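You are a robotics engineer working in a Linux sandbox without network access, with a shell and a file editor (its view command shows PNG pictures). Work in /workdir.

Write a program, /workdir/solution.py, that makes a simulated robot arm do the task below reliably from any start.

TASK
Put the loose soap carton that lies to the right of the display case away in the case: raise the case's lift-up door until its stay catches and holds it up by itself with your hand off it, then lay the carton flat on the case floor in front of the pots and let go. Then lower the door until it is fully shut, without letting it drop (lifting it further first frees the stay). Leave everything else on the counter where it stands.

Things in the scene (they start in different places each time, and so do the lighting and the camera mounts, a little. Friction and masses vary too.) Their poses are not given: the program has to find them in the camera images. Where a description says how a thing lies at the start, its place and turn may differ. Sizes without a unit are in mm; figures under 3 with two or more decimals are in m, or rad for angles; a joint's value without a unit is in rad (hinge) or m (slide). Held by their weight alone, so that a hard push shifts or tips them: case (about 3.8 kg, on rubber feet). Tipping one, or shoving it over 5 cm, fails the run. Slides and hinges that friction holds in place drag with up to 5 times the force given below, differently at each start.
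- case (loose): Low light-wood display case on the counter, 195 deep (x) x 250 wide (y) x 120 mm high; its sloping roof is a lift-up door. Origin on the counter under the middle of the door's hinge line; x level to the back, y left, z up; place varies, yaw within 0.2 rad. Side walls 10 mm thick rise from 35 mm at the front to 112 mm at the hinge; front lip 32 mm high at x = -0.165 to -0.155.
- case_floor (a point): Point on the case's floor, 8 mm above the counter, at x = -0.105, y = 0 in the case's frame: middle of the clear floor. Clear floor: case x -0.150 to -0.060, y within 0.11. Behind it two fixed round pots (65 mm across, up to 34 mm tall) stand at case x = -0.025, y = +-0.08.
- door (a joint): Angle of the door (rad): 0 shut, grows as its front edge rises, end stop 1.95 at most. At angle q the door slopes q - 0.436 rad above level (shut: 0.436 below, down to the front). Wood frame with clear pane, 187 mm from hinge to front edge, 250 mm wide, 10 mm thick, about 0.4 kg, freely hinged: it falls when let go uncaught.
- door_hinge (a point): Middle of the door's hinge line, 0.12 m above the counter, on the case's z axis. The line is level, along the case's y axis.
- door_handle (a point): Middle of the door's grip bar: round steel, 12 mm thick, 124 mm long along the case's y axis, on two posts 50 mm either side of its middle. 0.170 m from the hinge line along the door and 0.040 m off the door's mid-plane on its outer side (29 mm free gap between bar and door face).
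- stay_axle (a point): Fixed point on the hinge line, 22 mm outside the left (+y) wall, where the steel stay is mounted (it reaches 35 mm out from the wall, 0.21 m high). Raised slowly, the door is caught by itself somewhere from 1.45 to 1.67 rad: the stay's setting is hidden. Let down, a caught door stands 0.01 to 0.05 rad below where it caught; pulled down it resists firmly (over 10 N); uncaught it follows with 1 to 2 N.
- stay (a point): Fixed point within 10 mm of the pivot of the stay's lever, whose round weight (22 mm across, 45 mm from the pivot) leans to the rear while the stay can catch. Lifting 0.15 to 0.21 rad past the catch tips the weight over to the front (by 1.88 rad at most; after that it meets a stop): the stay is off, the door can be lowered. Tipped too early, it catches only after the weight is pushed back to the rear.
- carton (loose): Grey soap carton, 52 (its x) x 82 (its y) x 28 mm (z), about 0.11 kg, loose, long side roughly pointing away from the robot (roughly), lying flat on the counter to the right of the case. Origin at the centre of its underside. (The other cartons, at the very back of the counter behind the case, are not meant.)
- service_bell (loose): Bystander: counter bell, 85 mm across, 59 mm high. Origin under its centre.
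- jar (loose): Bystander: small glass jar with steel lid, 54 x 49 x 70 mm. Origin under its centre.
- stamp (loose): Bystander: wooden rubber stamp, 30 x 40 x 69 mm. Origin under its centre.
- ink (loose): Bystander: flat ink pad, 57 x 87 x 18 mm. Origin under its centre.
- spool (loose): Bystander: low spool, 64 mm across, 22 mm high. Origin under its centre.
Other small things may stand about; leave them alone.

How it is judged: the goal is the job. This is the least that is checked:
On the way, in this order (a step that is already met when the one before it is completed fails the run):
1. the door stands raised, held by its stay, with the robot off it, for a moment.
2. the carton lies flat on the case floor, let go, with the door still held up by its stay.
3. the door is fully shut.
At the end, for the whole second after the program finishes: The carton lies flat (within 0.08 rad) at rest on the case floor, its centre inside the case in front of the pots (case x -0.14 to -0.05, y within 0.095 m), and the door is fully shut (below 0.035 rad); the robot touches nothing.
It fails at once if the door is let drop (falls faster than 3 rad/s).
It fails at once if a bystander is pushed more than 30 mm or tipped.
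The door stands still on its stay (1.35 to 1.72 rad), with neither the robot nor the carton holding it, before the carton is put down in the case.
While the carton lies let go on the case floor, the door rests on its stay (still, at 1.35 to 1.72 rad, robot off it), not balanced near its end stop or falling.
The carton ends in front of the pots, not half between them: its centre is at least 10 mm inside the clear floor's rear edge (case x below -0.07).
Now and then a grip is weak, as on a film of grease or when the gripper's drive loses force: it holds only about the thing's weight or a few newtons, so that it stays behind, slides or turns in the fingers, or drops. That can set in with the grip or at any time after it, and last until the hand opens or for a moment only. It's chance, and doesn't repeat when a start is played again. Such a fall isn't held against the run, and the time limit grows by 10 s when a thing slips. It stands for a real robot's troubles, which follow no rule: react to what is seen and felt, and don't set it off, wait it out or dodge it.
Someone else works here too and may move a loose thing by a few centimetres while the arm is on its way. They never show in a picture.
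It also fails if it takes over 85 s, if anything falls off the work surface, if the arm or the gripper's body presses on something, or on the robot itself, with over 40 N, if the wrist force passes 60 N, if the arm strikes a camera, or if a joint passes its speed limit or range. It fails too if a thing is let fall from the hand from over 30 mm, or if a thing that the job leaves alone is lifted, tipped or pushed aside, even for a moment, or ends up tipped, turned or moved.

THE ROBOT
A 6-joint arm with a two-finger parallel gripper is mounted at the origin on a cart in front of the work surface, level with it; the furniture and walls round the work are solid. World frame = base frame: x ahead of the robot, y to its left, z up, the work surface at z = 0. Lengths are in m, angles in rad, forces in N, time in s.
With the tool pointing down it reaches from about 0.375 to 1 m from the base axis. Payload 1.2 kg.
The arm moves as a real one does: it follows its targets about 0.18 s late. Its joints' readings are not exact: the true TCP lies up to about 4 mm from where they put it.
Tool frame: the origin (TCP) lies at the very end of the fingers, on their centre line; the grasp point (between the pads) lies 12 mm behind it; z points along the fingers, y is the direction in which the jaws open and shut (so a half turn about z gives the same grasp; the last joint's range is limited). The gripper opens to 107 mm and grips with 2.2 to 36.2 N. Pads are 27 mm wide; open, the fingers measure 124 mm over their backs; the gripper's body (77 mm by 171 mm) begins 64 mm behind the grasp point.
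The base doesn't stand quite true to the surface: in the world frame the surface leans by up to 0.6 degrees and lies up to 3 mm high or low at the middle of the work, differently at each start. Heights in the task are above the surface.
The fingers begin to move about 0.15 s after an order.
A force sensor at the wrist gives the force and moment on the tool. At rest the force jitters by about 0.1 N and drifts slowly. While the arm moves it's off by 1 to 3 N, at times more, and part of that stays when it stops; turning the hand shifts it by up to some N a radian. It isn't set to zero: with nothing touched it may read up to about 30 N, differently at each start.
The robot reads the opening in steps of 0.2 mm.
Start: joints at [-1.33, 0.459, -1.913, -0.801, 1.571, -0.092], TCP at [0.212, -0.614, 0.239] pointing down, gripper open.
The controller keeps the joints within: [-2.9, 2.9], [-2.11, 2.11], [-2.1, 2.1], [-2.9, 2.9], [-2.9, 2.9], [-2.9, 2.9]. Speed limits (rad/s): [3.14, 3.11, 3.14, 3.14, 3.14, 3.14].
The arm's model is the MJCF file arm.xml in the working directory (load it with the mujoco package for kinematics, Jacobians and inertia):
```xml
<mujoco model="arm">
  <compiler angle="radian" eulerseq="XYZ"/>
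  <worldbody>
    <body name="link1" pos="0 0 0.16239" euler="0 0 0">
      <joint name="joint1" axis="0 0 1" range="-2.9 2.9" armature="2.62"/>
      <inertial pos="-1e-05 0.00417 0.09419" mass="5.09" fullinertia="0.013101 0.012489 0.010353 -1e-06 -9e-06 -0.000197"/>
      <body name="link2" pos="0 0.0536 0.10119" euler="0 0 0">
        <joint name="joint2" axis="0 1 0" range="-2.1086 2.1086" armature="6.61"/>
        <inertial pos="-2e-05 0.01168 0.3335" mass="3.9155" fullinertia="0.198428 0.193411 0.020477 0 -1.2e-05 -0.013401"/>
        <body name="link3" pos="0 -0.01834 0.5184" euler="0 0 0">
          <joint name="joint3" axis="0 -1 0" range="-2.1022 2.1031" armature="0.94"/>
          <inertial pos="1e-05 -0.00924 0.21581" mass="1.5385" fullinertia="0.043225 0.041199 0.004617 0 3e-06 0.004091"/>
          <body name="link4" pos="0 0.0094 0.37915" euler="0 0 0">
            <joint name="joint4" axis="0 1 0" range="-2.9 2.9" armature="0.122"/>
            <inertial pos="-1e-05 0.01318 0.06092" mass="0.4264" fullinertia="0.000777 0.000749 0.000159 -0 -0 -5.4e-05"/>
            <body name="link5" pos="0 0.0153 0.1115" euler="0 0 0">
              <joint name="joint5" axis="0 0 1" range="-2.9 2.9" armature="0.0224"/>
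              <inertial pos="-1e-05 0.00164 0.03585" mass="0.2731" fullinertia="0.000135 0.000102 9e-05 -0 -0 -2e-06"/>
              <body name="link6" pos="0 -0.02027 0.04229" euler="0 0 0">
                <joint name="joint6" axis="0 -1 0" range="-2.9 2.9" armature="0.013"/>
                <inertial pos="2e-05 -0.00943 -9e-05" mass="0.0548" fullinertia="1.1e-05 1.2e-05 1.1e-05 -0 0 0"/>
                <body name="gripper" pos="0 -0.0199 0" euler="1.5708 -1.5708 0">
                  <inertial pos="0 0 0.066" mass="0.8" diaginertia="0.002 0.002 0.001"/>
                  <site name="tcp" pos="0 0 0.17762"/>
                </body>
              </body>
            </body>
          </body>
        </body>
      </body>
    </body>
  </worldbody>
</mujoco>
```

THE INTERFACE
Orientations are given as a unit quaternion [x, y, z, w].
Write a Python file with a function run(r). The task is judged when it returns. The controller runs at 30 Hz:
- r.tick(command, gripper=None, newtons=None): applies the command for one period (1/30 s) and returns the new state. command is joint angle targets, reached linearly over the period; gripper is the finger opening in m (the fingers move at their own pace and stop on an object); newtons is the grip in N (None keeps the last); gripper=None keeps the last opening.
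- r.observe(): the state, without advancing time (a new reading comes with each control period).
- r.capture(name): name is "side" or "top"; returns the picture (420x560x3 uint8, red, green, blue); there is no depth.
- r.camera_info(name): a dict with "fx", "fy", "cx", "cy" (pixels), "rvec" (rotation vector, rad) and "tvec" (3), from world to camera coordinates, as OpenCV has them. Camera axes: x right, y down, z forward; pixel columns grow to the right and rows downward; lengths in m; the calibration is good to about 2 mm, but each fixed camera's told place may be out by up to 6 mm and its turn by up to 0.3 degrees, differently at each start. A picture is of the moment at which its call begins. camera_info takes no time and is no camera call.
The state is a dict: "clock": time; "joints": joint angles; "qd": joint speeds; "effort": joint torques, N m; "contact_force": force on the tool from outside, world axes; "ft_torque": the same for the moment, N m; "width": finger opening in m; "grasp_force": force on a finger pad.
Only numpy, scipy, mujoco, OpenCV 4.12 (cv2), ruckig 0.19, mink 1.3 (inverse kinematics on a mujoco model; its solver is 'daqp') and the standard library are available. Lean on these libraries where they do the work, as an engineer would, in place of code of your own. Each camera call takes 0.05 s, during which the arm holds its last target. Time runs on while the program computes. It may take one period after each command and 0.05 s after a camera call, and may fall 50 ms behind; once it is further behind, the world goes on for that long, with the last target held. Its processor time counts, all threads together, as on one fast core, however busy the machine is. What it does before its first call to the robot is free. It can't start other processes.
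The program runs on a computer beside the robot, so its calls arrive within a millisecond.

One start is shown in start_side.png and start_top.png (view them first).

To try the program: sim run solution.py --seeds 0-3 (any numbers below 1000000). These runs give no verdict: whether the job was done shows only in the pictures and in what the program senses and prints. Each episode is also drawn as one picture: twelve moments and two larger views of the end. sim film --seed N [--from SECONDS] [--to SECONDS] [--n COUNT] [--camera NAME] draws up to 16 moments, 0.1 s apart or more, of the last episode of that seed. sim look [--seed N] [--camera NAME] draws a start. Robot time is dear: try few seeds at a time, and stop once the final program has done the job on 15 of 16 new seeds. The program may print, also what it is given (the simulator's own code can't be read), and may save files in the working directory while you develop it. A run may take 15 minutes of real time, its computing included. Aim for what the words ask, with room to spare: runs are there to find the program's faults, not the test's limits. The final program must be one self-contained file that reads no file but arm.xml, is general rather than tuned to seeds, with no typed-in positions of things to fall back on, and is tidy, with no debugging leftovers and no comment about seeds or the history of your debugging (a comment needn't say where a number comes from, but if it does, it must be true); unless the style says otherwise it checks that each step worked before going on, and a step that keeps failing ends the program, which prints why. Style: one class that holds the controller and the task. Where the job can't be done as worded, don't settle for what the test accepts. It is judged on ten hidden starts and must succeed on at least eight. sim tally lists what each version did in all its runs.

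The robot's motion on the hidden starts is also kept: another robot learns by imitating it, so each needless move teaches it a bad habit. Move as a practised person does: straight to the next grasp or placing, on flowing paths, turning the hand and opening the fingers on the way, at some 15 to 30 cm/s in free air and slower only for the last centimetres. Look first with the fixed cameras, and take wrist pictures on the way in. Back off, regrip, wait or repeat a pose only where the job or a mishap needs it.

View /workdir/start_side.png

View /workdir/start_top.png

```bash
cd /workdir; ls -la; cat arm.xml | head -5; sim --help; nproc; python -V
```

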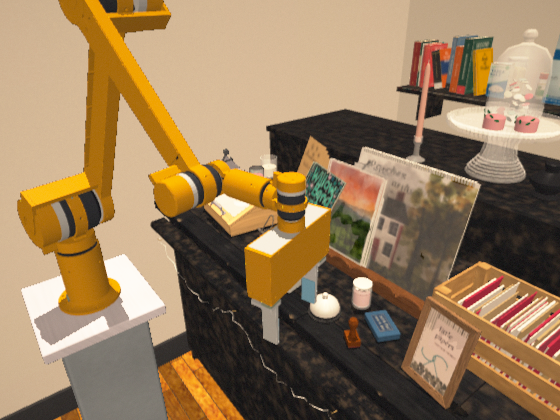

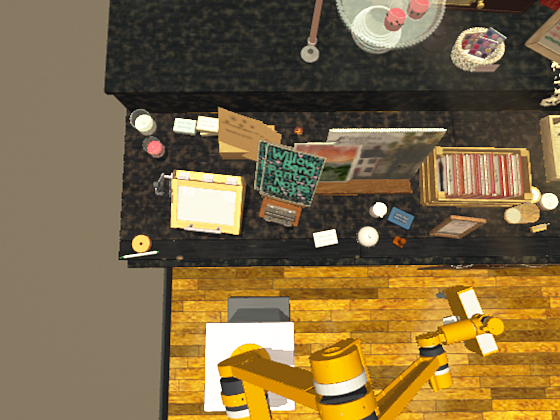

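```text
total 748
drwxr-xr-x  3 agent agent   4096 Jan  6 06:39 .
drwxr-xr-x 23 root  root    4096 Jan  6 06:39 ..
-rw-r--r--  1 agent agent   2074 Jan  1  1970 arm.xml
drwxr-xr-x  2 agent agent   4096 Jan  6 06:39 pics
-rw-r--r--  1 agent agent 380133 Jan  1  1970 start_side.png
-rw-r--r--  1 agent agent 366160 Jan  1  1970 start_top.png
<mujoco model="arm">
  <compiler angle="radian" eulerseq="XYZ"/>
  <worldbody>
    <body name="link1" pos="0 0 0.16239" euler="0 0 0">
      <joint name="joint1" axis="0 0 1" range="-2.9 2.9" armature="2.62"/>
usage: sim [-h] {run,look,film,tally} ...

positional arguments:
  {run,look,film,tally}

options:
  -h, --help            show this help message and exit
4
Python 3.13.15
```

```bash
cd /workdir; for c in run look film tally; do sim $c --help; done; ls pics; python -c "
import cv2
for n,(x0,y0,x1,y1) in dict(top=(120,110,430,280),side=(140,120,420,360)).items():
    i=cv2.imread(f'start_{n}.png')[y0:y1,x0:x1]
    cv2.imwrite(f'z_{n}.png',cv2.resize(i,None,fx=4,fy=4,interpolation=cv2.INTER_CUBIC))
"; pip list 2>/dev/null
```

View /workdir/z_top.png

View /workdir/z_side.png

```text
usage: sim run [-h] [--seeds SEEDS] [--film] program

positional arguments:
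  program

options:
  -h, --help     show this help message and exit
  --seeds SEEDS
  --film
usage: sim look [-h] [--seed SEED] [--camera CAMERA]

options:
  -h, --help       show this help message and exit
  --seed SEED
  --camera CAMERA
usage: sim film [-h] [--seed SEED] [--from START] [--to STOP] [--n N]
                [--camera CAMERA]

options:
  -h, --help       show this help message and exit
  --seed SEED
  --from START
  --to STOP
  --n N
  --camera CAMERA
usage: sim tally [-h] [program]

positional arguments:
  program

options:
  -h, --help  show this help message and exit
```

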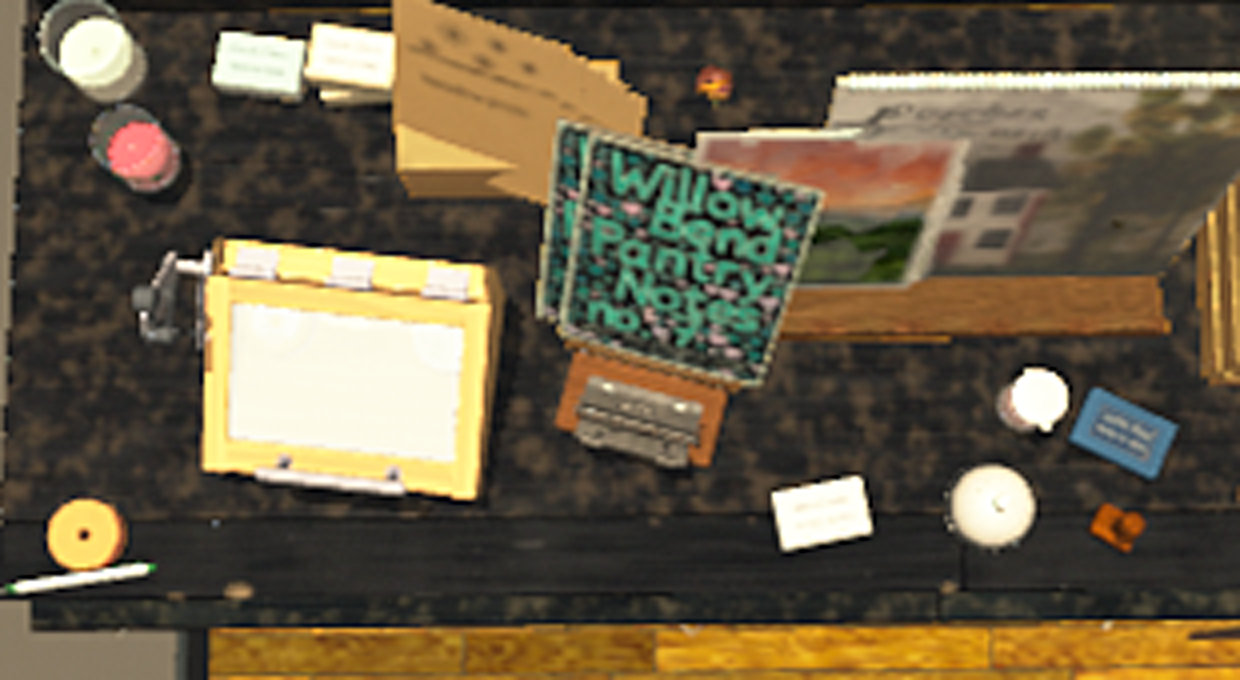

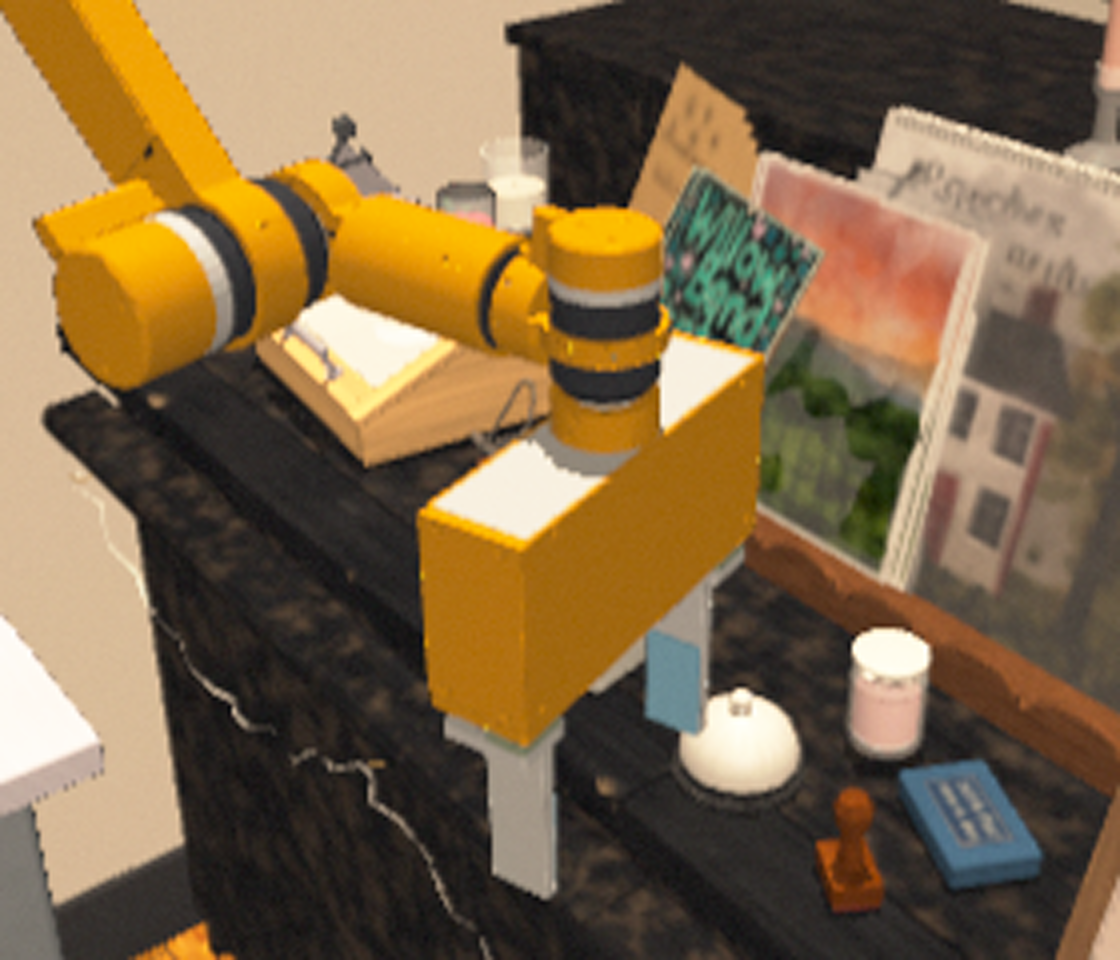

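```bash
cd /workdir; mkdir -p dev data; cat > dev/probe.py <<'E'
import numpy as np, pickle, time, os
def run(r):
    d={n:(r.capture(n),r.camera_info(n)) for n in ("top","side")}
    d['s']=r.observe()
    print(d['top'][1],d['side'][1],d['s'])
    k=len([f for f in os.listdir('data') if f.startswith('p')])
    pickle.dump(d,open(f'data/p{k}.pkl','wb'))
E
sim run dev/probe.py --seeds 0-1; ls data pics; sim look --seed 2; sim look --seed 3 --camera top; ls pics; sim tally
```

```text
seed 0: ran (1.4 s)
  peaks (forces smoothed over 0.04 s; joint_speed as a share of its limit): {'wrist_N': 0.03, 'joint_speed': 0.0}
  printed:
    {'fx': 375.4645813176751, 'fy': 375.4645813176751, 'cx': 275.9211746780231, 'cy': 205.8157848123666, 'rvec': array([ 2.14658308, -2.14148783,  0.15266748]), 'tvec': array([-0.0838345 ,  0.575389  ,  1.35041355])} {'fx': 418.20917195271346, 'fy': 418.20917195271346, 'cx': 271.65163832825874, 'cy': 212.0050662713586, 'rvec': array([ 1.94051114, -0.66875304,  0.38116397]), 'tvec': array([-0.49954341,  0.2252155 ,  1.15918414])} {'clock': 0.1, 'joints': array([-1.33039386,  0.45851601, -1.91292073, -0.80003453,  1.57081318,
           -0.09239724]), 'qd': array([-0.001714  , -0.0026562 ,  0.0009987 ,  0.00064736, -0.00164777,
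           -0.0005127 ]), 'effort': array([ 5.05264944e-02, -2.31972948e+01,  8.95986829e+00, -2.01011786e+00,
           -1.01390308e-02,  6.49841973e-02]), 'contact_force': array([  5.80404757,  11.06502227, -18.709077  ]), 'ft_torque': array([ 0.3834851 , -0.02117769,  0.11368073]), 'grasp_force': 0.0, 'width': 0.106757}
seed 1: ran (1.4 s)
  peaks (forces smoothed over 0.04 s; joint_speed as a share of its limit): {'wrist_N': 0.02, 'joint_speed': 0.0}
  printed:
    {'fx': 375.4645813176751, 'fy': 375.4645813176751, 'cx': 275.9211746780231, 'cy': 205.8157848123666, 'rvec': array([ 2.1454964 , -2.18634027,  0.12931361]), 'tvec': array([-0.08952862,  0.5433374 ,  1.3603278 ])} {'fx': 418.20917195271346, 'fy': 418.20917195271346, 'cx': 271.65163832825874, 'cy': 212.0050662713586, 'rvec': array([ 1.98740715, -0.66696262,  0.37292947]), 'tvec': array([-0.50976848,  0.20628607,  1.16662137])} {'clock': 0.1, 'joints': array([-1.33039338,  0.45852129, -1.91328517, -0.80004699,  1.57080829,
           -0.09239059]), 'qd': array([ 0.00056888, -0.0001051 ,  0.00073474, -0.00212995,  0.00077593,
           -0.00020212]), 'effort': array([ 1.42378349e-01, -2.32217559e+01,  8.16728227e+00, -1.98290626e+00,
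            3.80376956e-02,  7.55143848e-03]), 'contact_force': array([  1.82407769, -10.67295516,  -4.79779524]), 'ft_torque': array([0.02565447, 0.00159847, 0.02794755]), 'grasp_force': 0.0, 'width': 0.106757}
2 run
data:
p0.pkl
p1.pkl

pics:
picture: /workdir/pics/look_1.png
picture: /workdir/pics/look_2.png
look_1.png
look_2.png
version 1, dev/probe.py: 2 runs, on seeds 0-1; peak wrist force 0 N, highest fall 0 mm, largest shift of a thing to be left alone 0 mm
The program as it stands hasn't run.
```

```bash
cd /workdir; for s in 4 5 6 7 8 9 10 11 12 13 14 15; do sim look --seed $s --camera top; done; python -c "
import cv2,glob
for f in sorted(glob.glob('pics/*')): print(f,cv2.imread(f).shape)"
```

View /workdir/pics/look_1.png

View /workdir/pics/look_2.png

```text
picture: /workdir/pics/look_3.png
picture: /workdir/pics/look_4.png
picture: /workdir/pics/look_5.png
picture: /workdir/pics/look_6.png
picture: /workdir/pics/look_7.png
picture: /workdir/pics/look_8.png
picture: /workdir/pics/look_9.png
picture: /workdir/pics/look_10.png
picture: /workdir/pics/look_11.png
picture: /workdir/pics/look_12.png
picture: /workdir/pics/look_13.png
picture: /workdir/pics/look_14.png
pics/look_1.png (420, 560, 3)
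pics/look_10.png (420, 560, 3)
pics/look_11.png (420, 560, 3)
pics/look_12.png (420, 560, 3)
pics/look_13.png (420, 560, 3)
pics/look_14.png (420, 560, 3)
pics/look_2.png (420, 560, 3)
pics/look_3.png (420, 560, 3)
pics/look_4.png (420, 560, 3)
pics/look_5.png (420, 560, 3)
pics/look_6.png (420, 560, 3)
pics/look_7.png (420, 560, 3)
pics/look_8.png (420, 560, 3)
pics/look_9.png (420, 560, 3)
```

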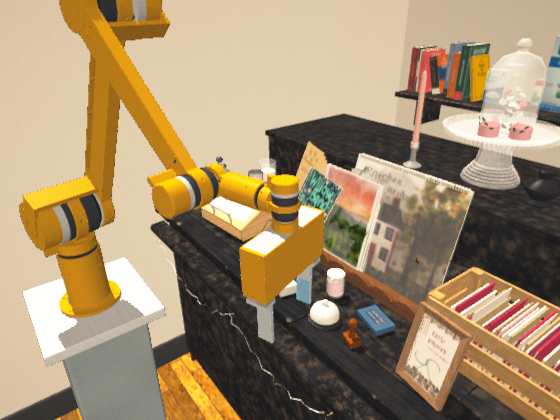

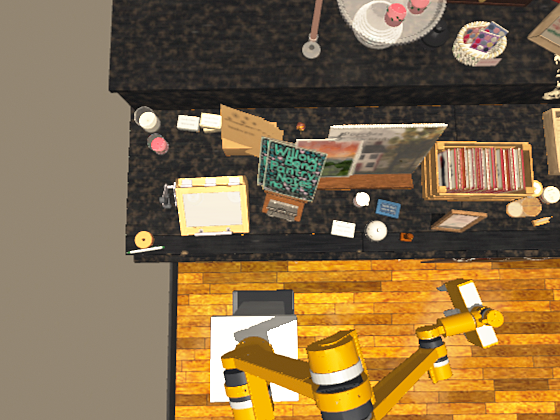

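```bash
cd /workdir; python -c "
import cv2,numpy as np
t=[cv2.resize(cv2.imread(f'pics/look_{i}.png')[150:275,125:425],None,fx=2,fy=2,interpolation=cv2.INTER_CUBIC) for i in range(3,15)]
cv2.imwrite('m.png',np.vstack([np.hstack(t[i:i+3]) for i in range(0,12,3)]))
import pickle
for k in (0,1):
  d=pickle.load(open(f'data/p{k}.pkl','rb'))
  for n in ('top','side'):
    c=d[n][1];R=cv2.Rodrigues(c['rvec'])[0];print(n,-R.T@c['tvec'],R[2])
d=pickle.load(open('data/p0.pkl','rb'))
# orthophoto
im,c=d['top'];R=cv2.Rodrigues(c['rvec'])[0]
xs=np.arange(1.0,0.25,-0.001);ys=np.arange(0.5,-0.8,-0.001)
Y,X=np.meshgrid(ys,xs);P=np.stack([X,Y,0*X],-1)@R.T+c['tvec']
o=cv2.remap(im,(c['fx']*P[...,0]/P[...,2]+c['cx']).astype('f4'),(c['fy']*P[...,1]/P[...,2]+c['cy']).astype('f4'),cv2.INTER_CUBIC)[...,::-1].copy()
for i in range(0,750,100): cv2.line(o,(0,i),(1300,i),(0,255,0),1);cv2.putText(o,'%.1f'%xs[i],(0,i+12),0,.5,(0,255,255))
for i in range(0,1300,100): cv2.line(o,(i,0),(i,750),(0,255,0),1);cv2.putText(o,'%.1f'%ys[i],(i,740),0,.5,(0,255,255))
cv2.imwrite('o.png',o)
"
```

View /workdir/m.png

View /workdir/o.png

```text
top [ 0.38454511 -0.08977505  1.41343133] [ 0.11284619 -0.0071749  -0.99358656]
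side [-0.13073365 -1.05095139  0.73609317] [ 0.51575148  0.7076477  -0.48294424]
top [ 0.37331671 -0.08775812  1.41938389] [ 0.14527863  0.00380039 -0.98938348]
side [-0.15426851 -1.06027928  0.7042603 ] [ 0.5320863   0.72075069 -0.44430013]
```

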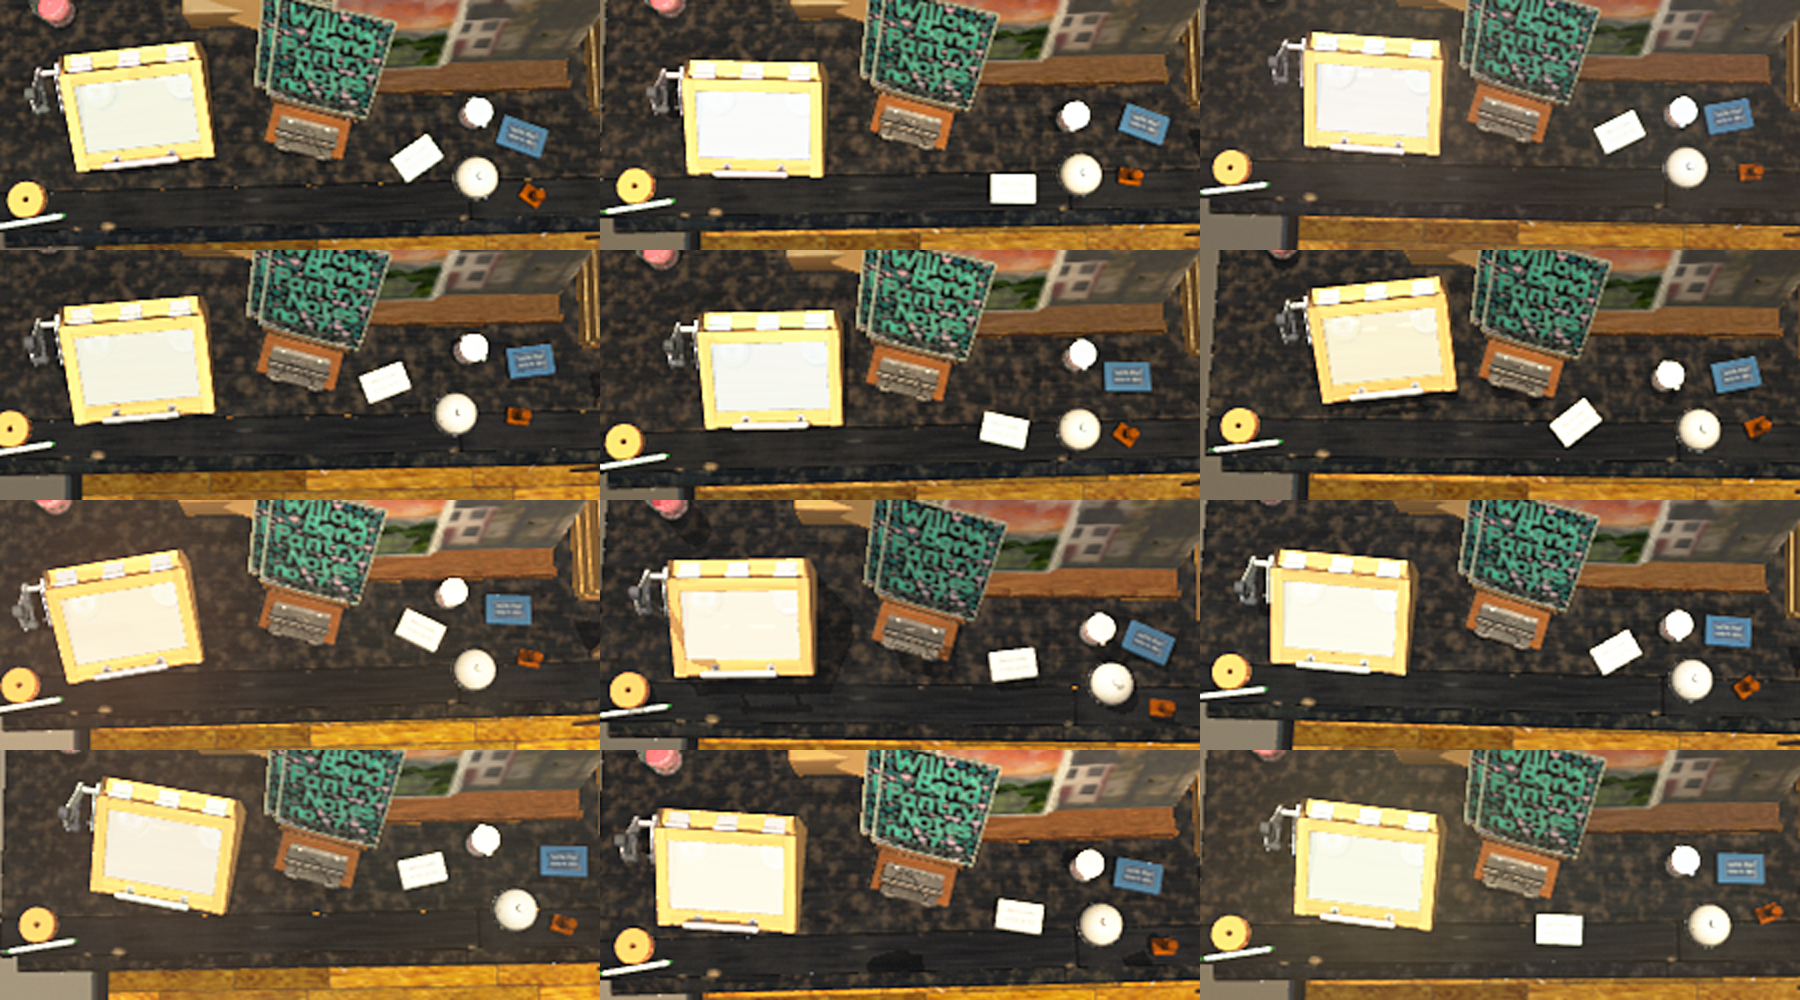

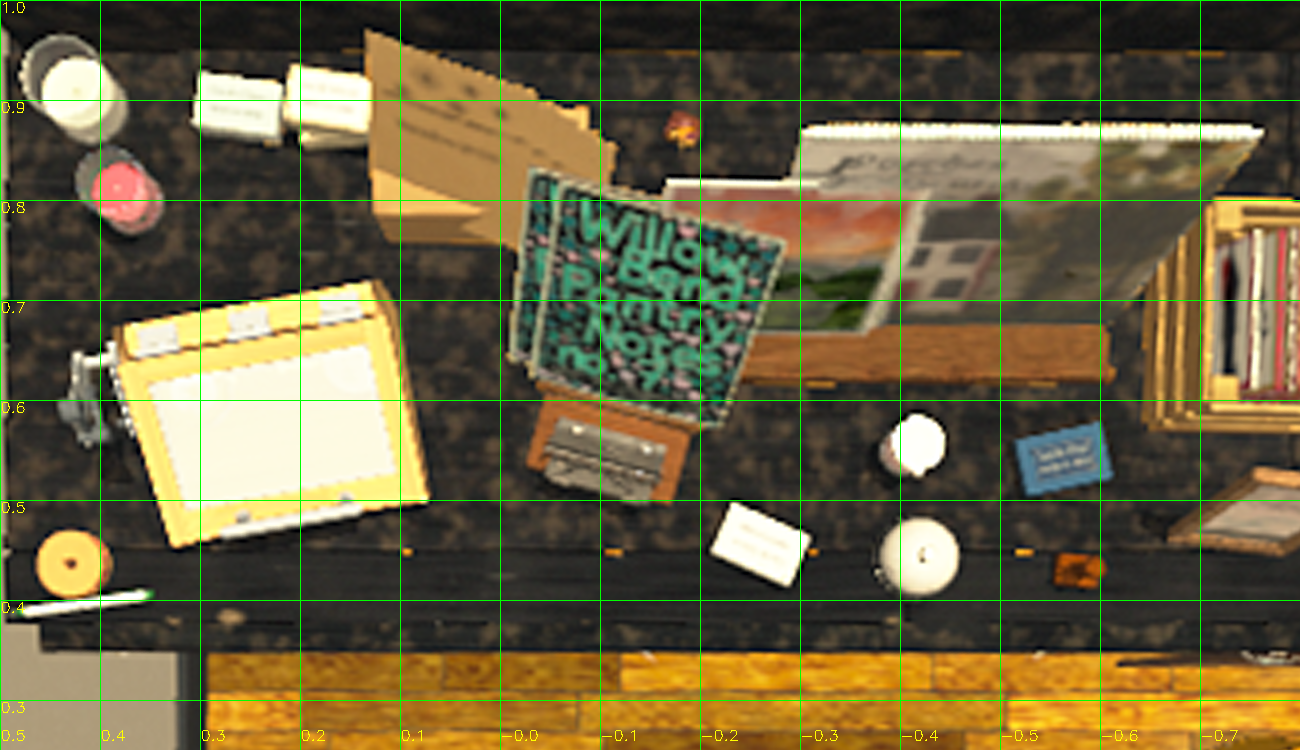

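```bash
cd /workdir; cat > dev/common.py <<'E'
import numpy as np, cv2, mujoco, pickle
np.set_printoptions(precision=4,suppress=True,linewidth=160)
def proj(c,P):
    R=cv2.Rodrigues(c['rvec'])[0];Q=np.asarray(P)@R.T+c['tvec']
    return np.stack([c['fx']*Q[...,0]/Q[...,2]+c['cx'],c['fy']*Q[...,1]/Q[...,2]+c['cy']],-1)
def ray(c,uv):
    R=cv2.Rodrigues(c['rvec'])[0];return -R.T@c['tvec'],R.T@np.array([(uv[0]-c['cx'])/c['fx'],(uv[1]-c['cy'])/c['fy'],1])
def tri(c1,u1,c2,u2):
    o1,d1=ray(c1,u1);o2,d2=ray(c2,u2);t=np.linalg.lstsq(np.c_[d1,-d2],o2-o1,rcond=None)[0];return (o1+t[0]*d1+o2+t[1]*d2)/2
E
cat > dev/a.py <<'E'
from common import *
m=mujoco.MjModel.from_xml_path('arm.xml');d=mujoco.MjData(m)
D=pickle.load(open('data/p0.pkl','rb'));d.qpos[:]=D['s']['joints'];mujoco.mj_kinematics(m,d)
print(d.xpos,d.site_xpos,d.site_xmat.reshape(3,3))
for n,(x0,y0,x1,y1),k in (('side',(0,0,350,360),4),('top',(190,270,520,420),5)):
    im,c=D[n];o=cv2.resize(im[y0:y1,x0:x1,::-1],None,fx=k,fy=k,interpolation=cv2.INTER_CUBIC)
    f=lambda P:tuple(((proj(c,P)-(x0,y0)+.5)*k).astype(int))
    for b in range(1,m.nbody):
        for a,col in enumerate([(0,0,255),(0,255,0),(255,0,0)]):
            cv2.line(o,f(d.xpos[b]),f(d.xpos[b]+.05*d.xmat[b].reshape(3,3)[:,a]),col,2)
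    cv2.circle(o,f(d.site_xpos[0]),4,(255,0,255),-1)
    cv2.imwrite(f'z_{n}.png',o)
E
python dev/a.py
```

View /workdir/z_side.png

View /workdir/z_top.png

```text
[[ 0.      0.      0.    ]
 [ 0.      0.      0.1624]
 [ 0.0521  0.0128  0.2636]
 [ 0.0889 -0.2145  0.7284]
 [ 0.1608 -0.4685  0.4562]
 [ 0.2022 -0.5732  0.4561]
 [ 0.2123 -0.6142  0.4358]
 [ 0.2123 -0.6142  0.4159]] [[ 0.2123 -0.614   0.2382]] [[ 0.3267 -0.9451 -0.0002]
 [-0.9451 -0.3267  0.0009]
 [-0.001  -0.0001 -1.    ]]
```

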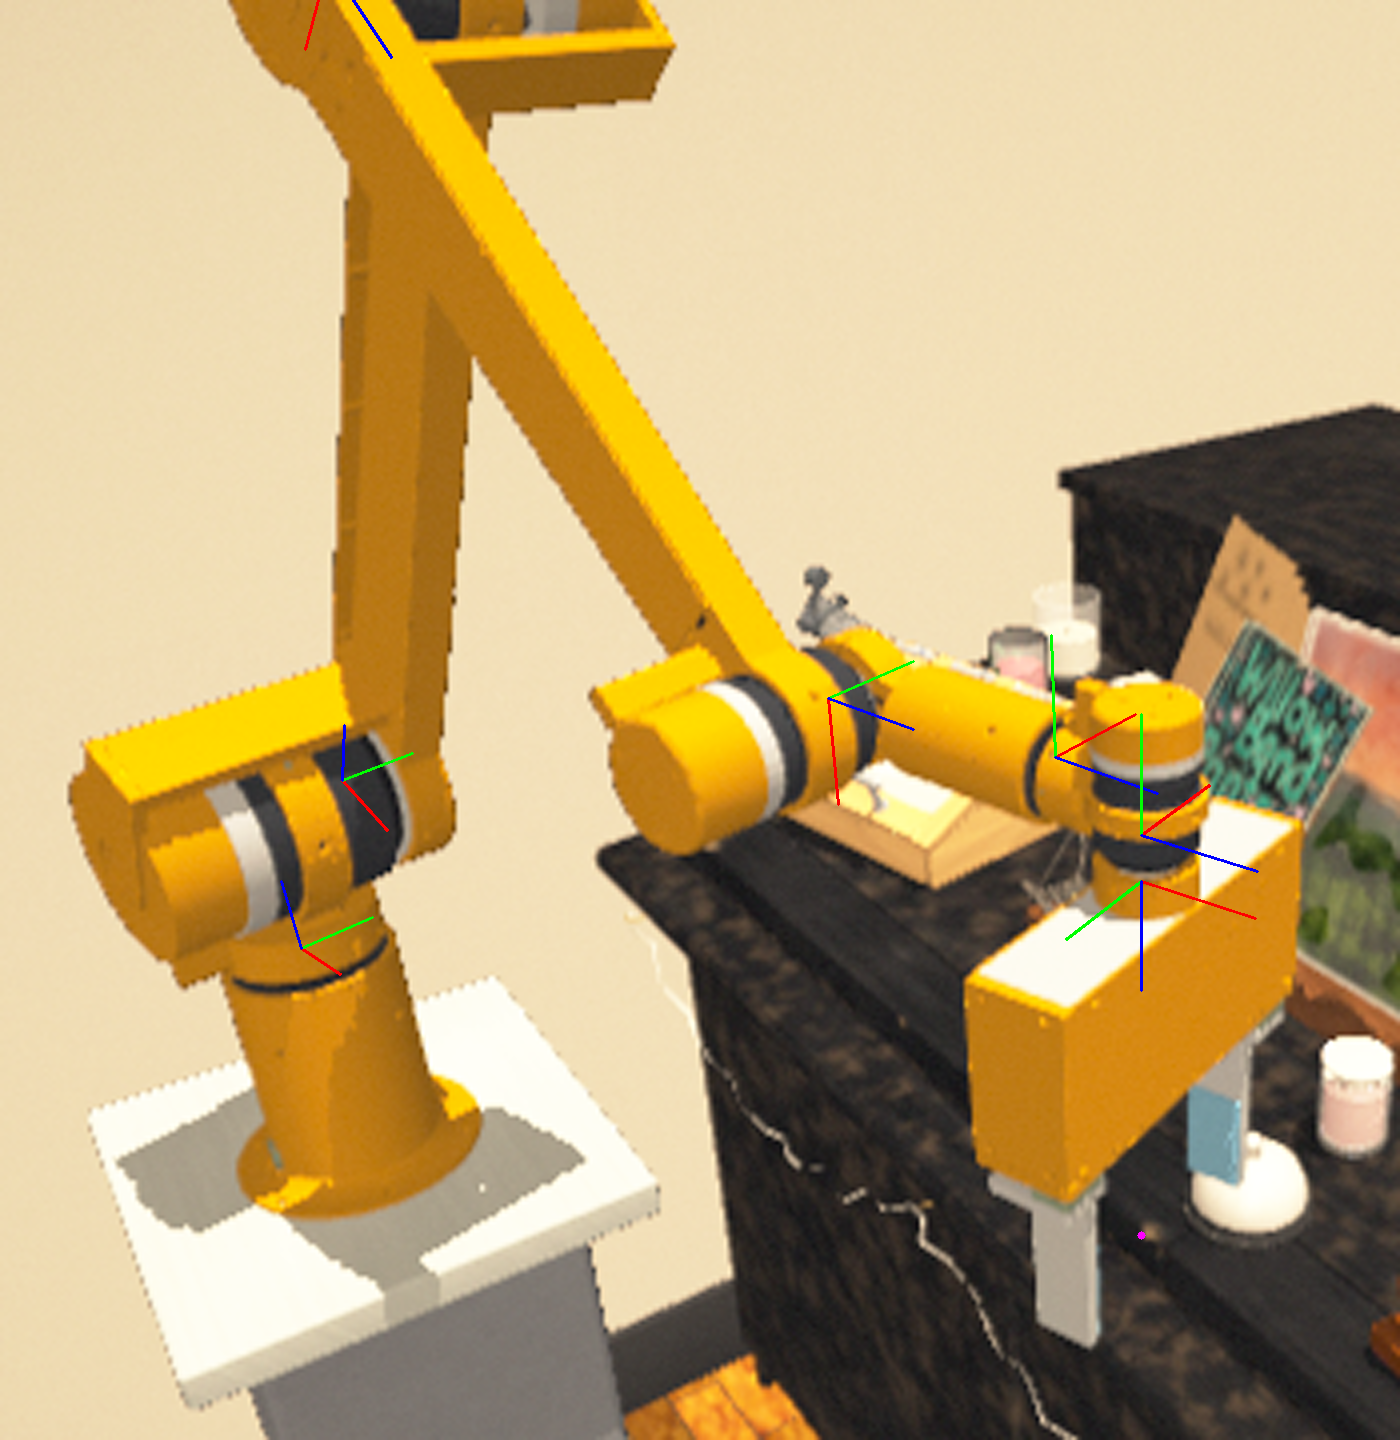

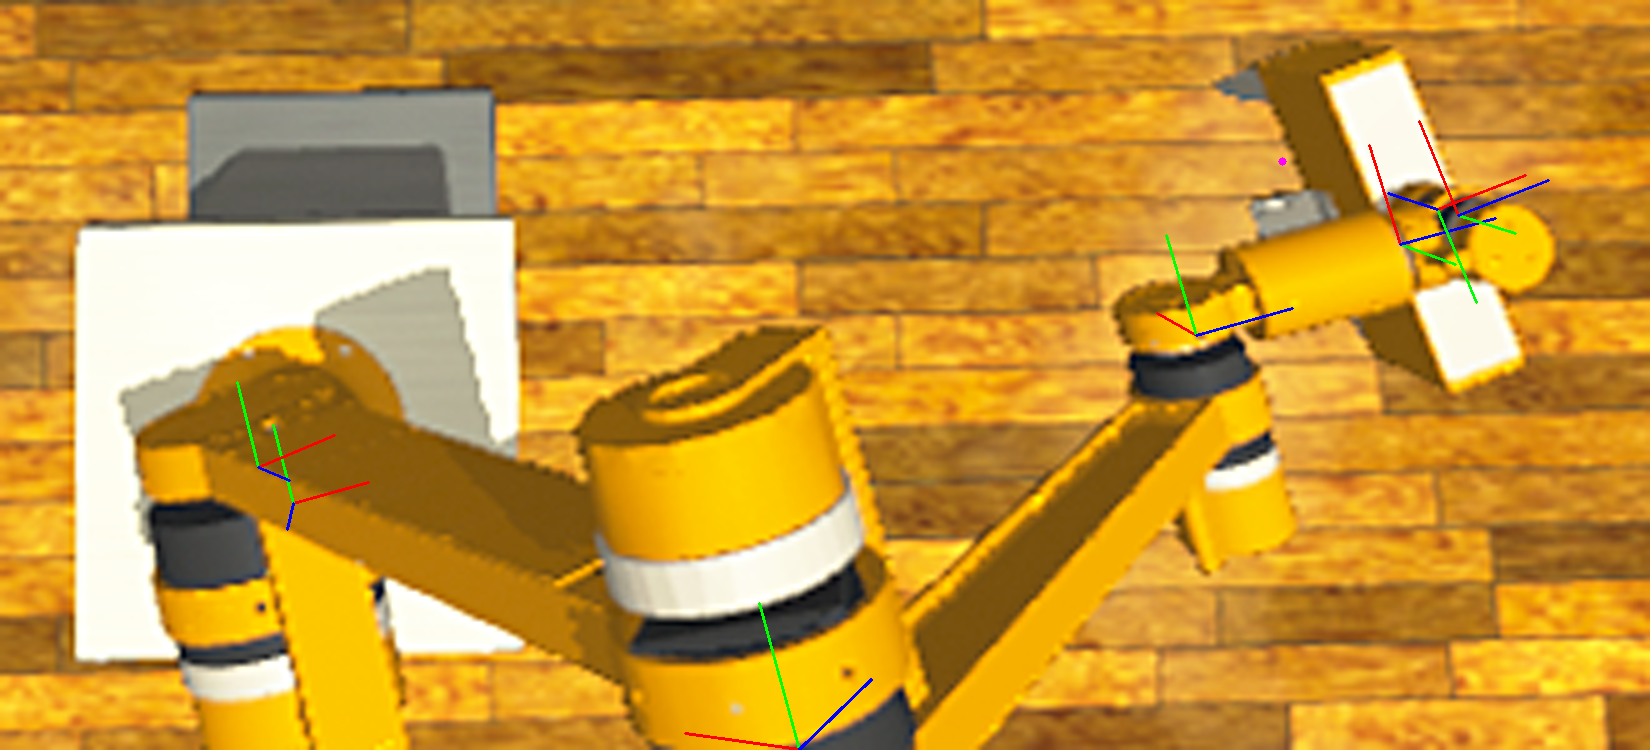

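```bash
cd /workdir; sed -i '/print(/d' dev/probe.py; sim run dev/probe.py --seeds 2-11 | grep -c ran; cat > dev/b.py <<'E'
from common import *
rows=[]
for k in (0,1,5,11):
    D=pickle.load(open(f'data/p{k}.pkl','rb'))
    im,c=D['top'];u=proj(c,[.56,.22,.08]).astype(int)
    a=cv2.resize(im[u[1]-45:u[1]+45,u[0]-60:u[0]+55,::-1],None,fx=7,fy=7,interpolation=cv2.INTER_NEAREST)
    rows.append(a)
cv2.imwrite('m.png',np.vstack([np.hstack(rows[:2]),np.hstack(rows[2:])]))
E
python dev/b.py
```

View /workdir/m.png

```text
10
```

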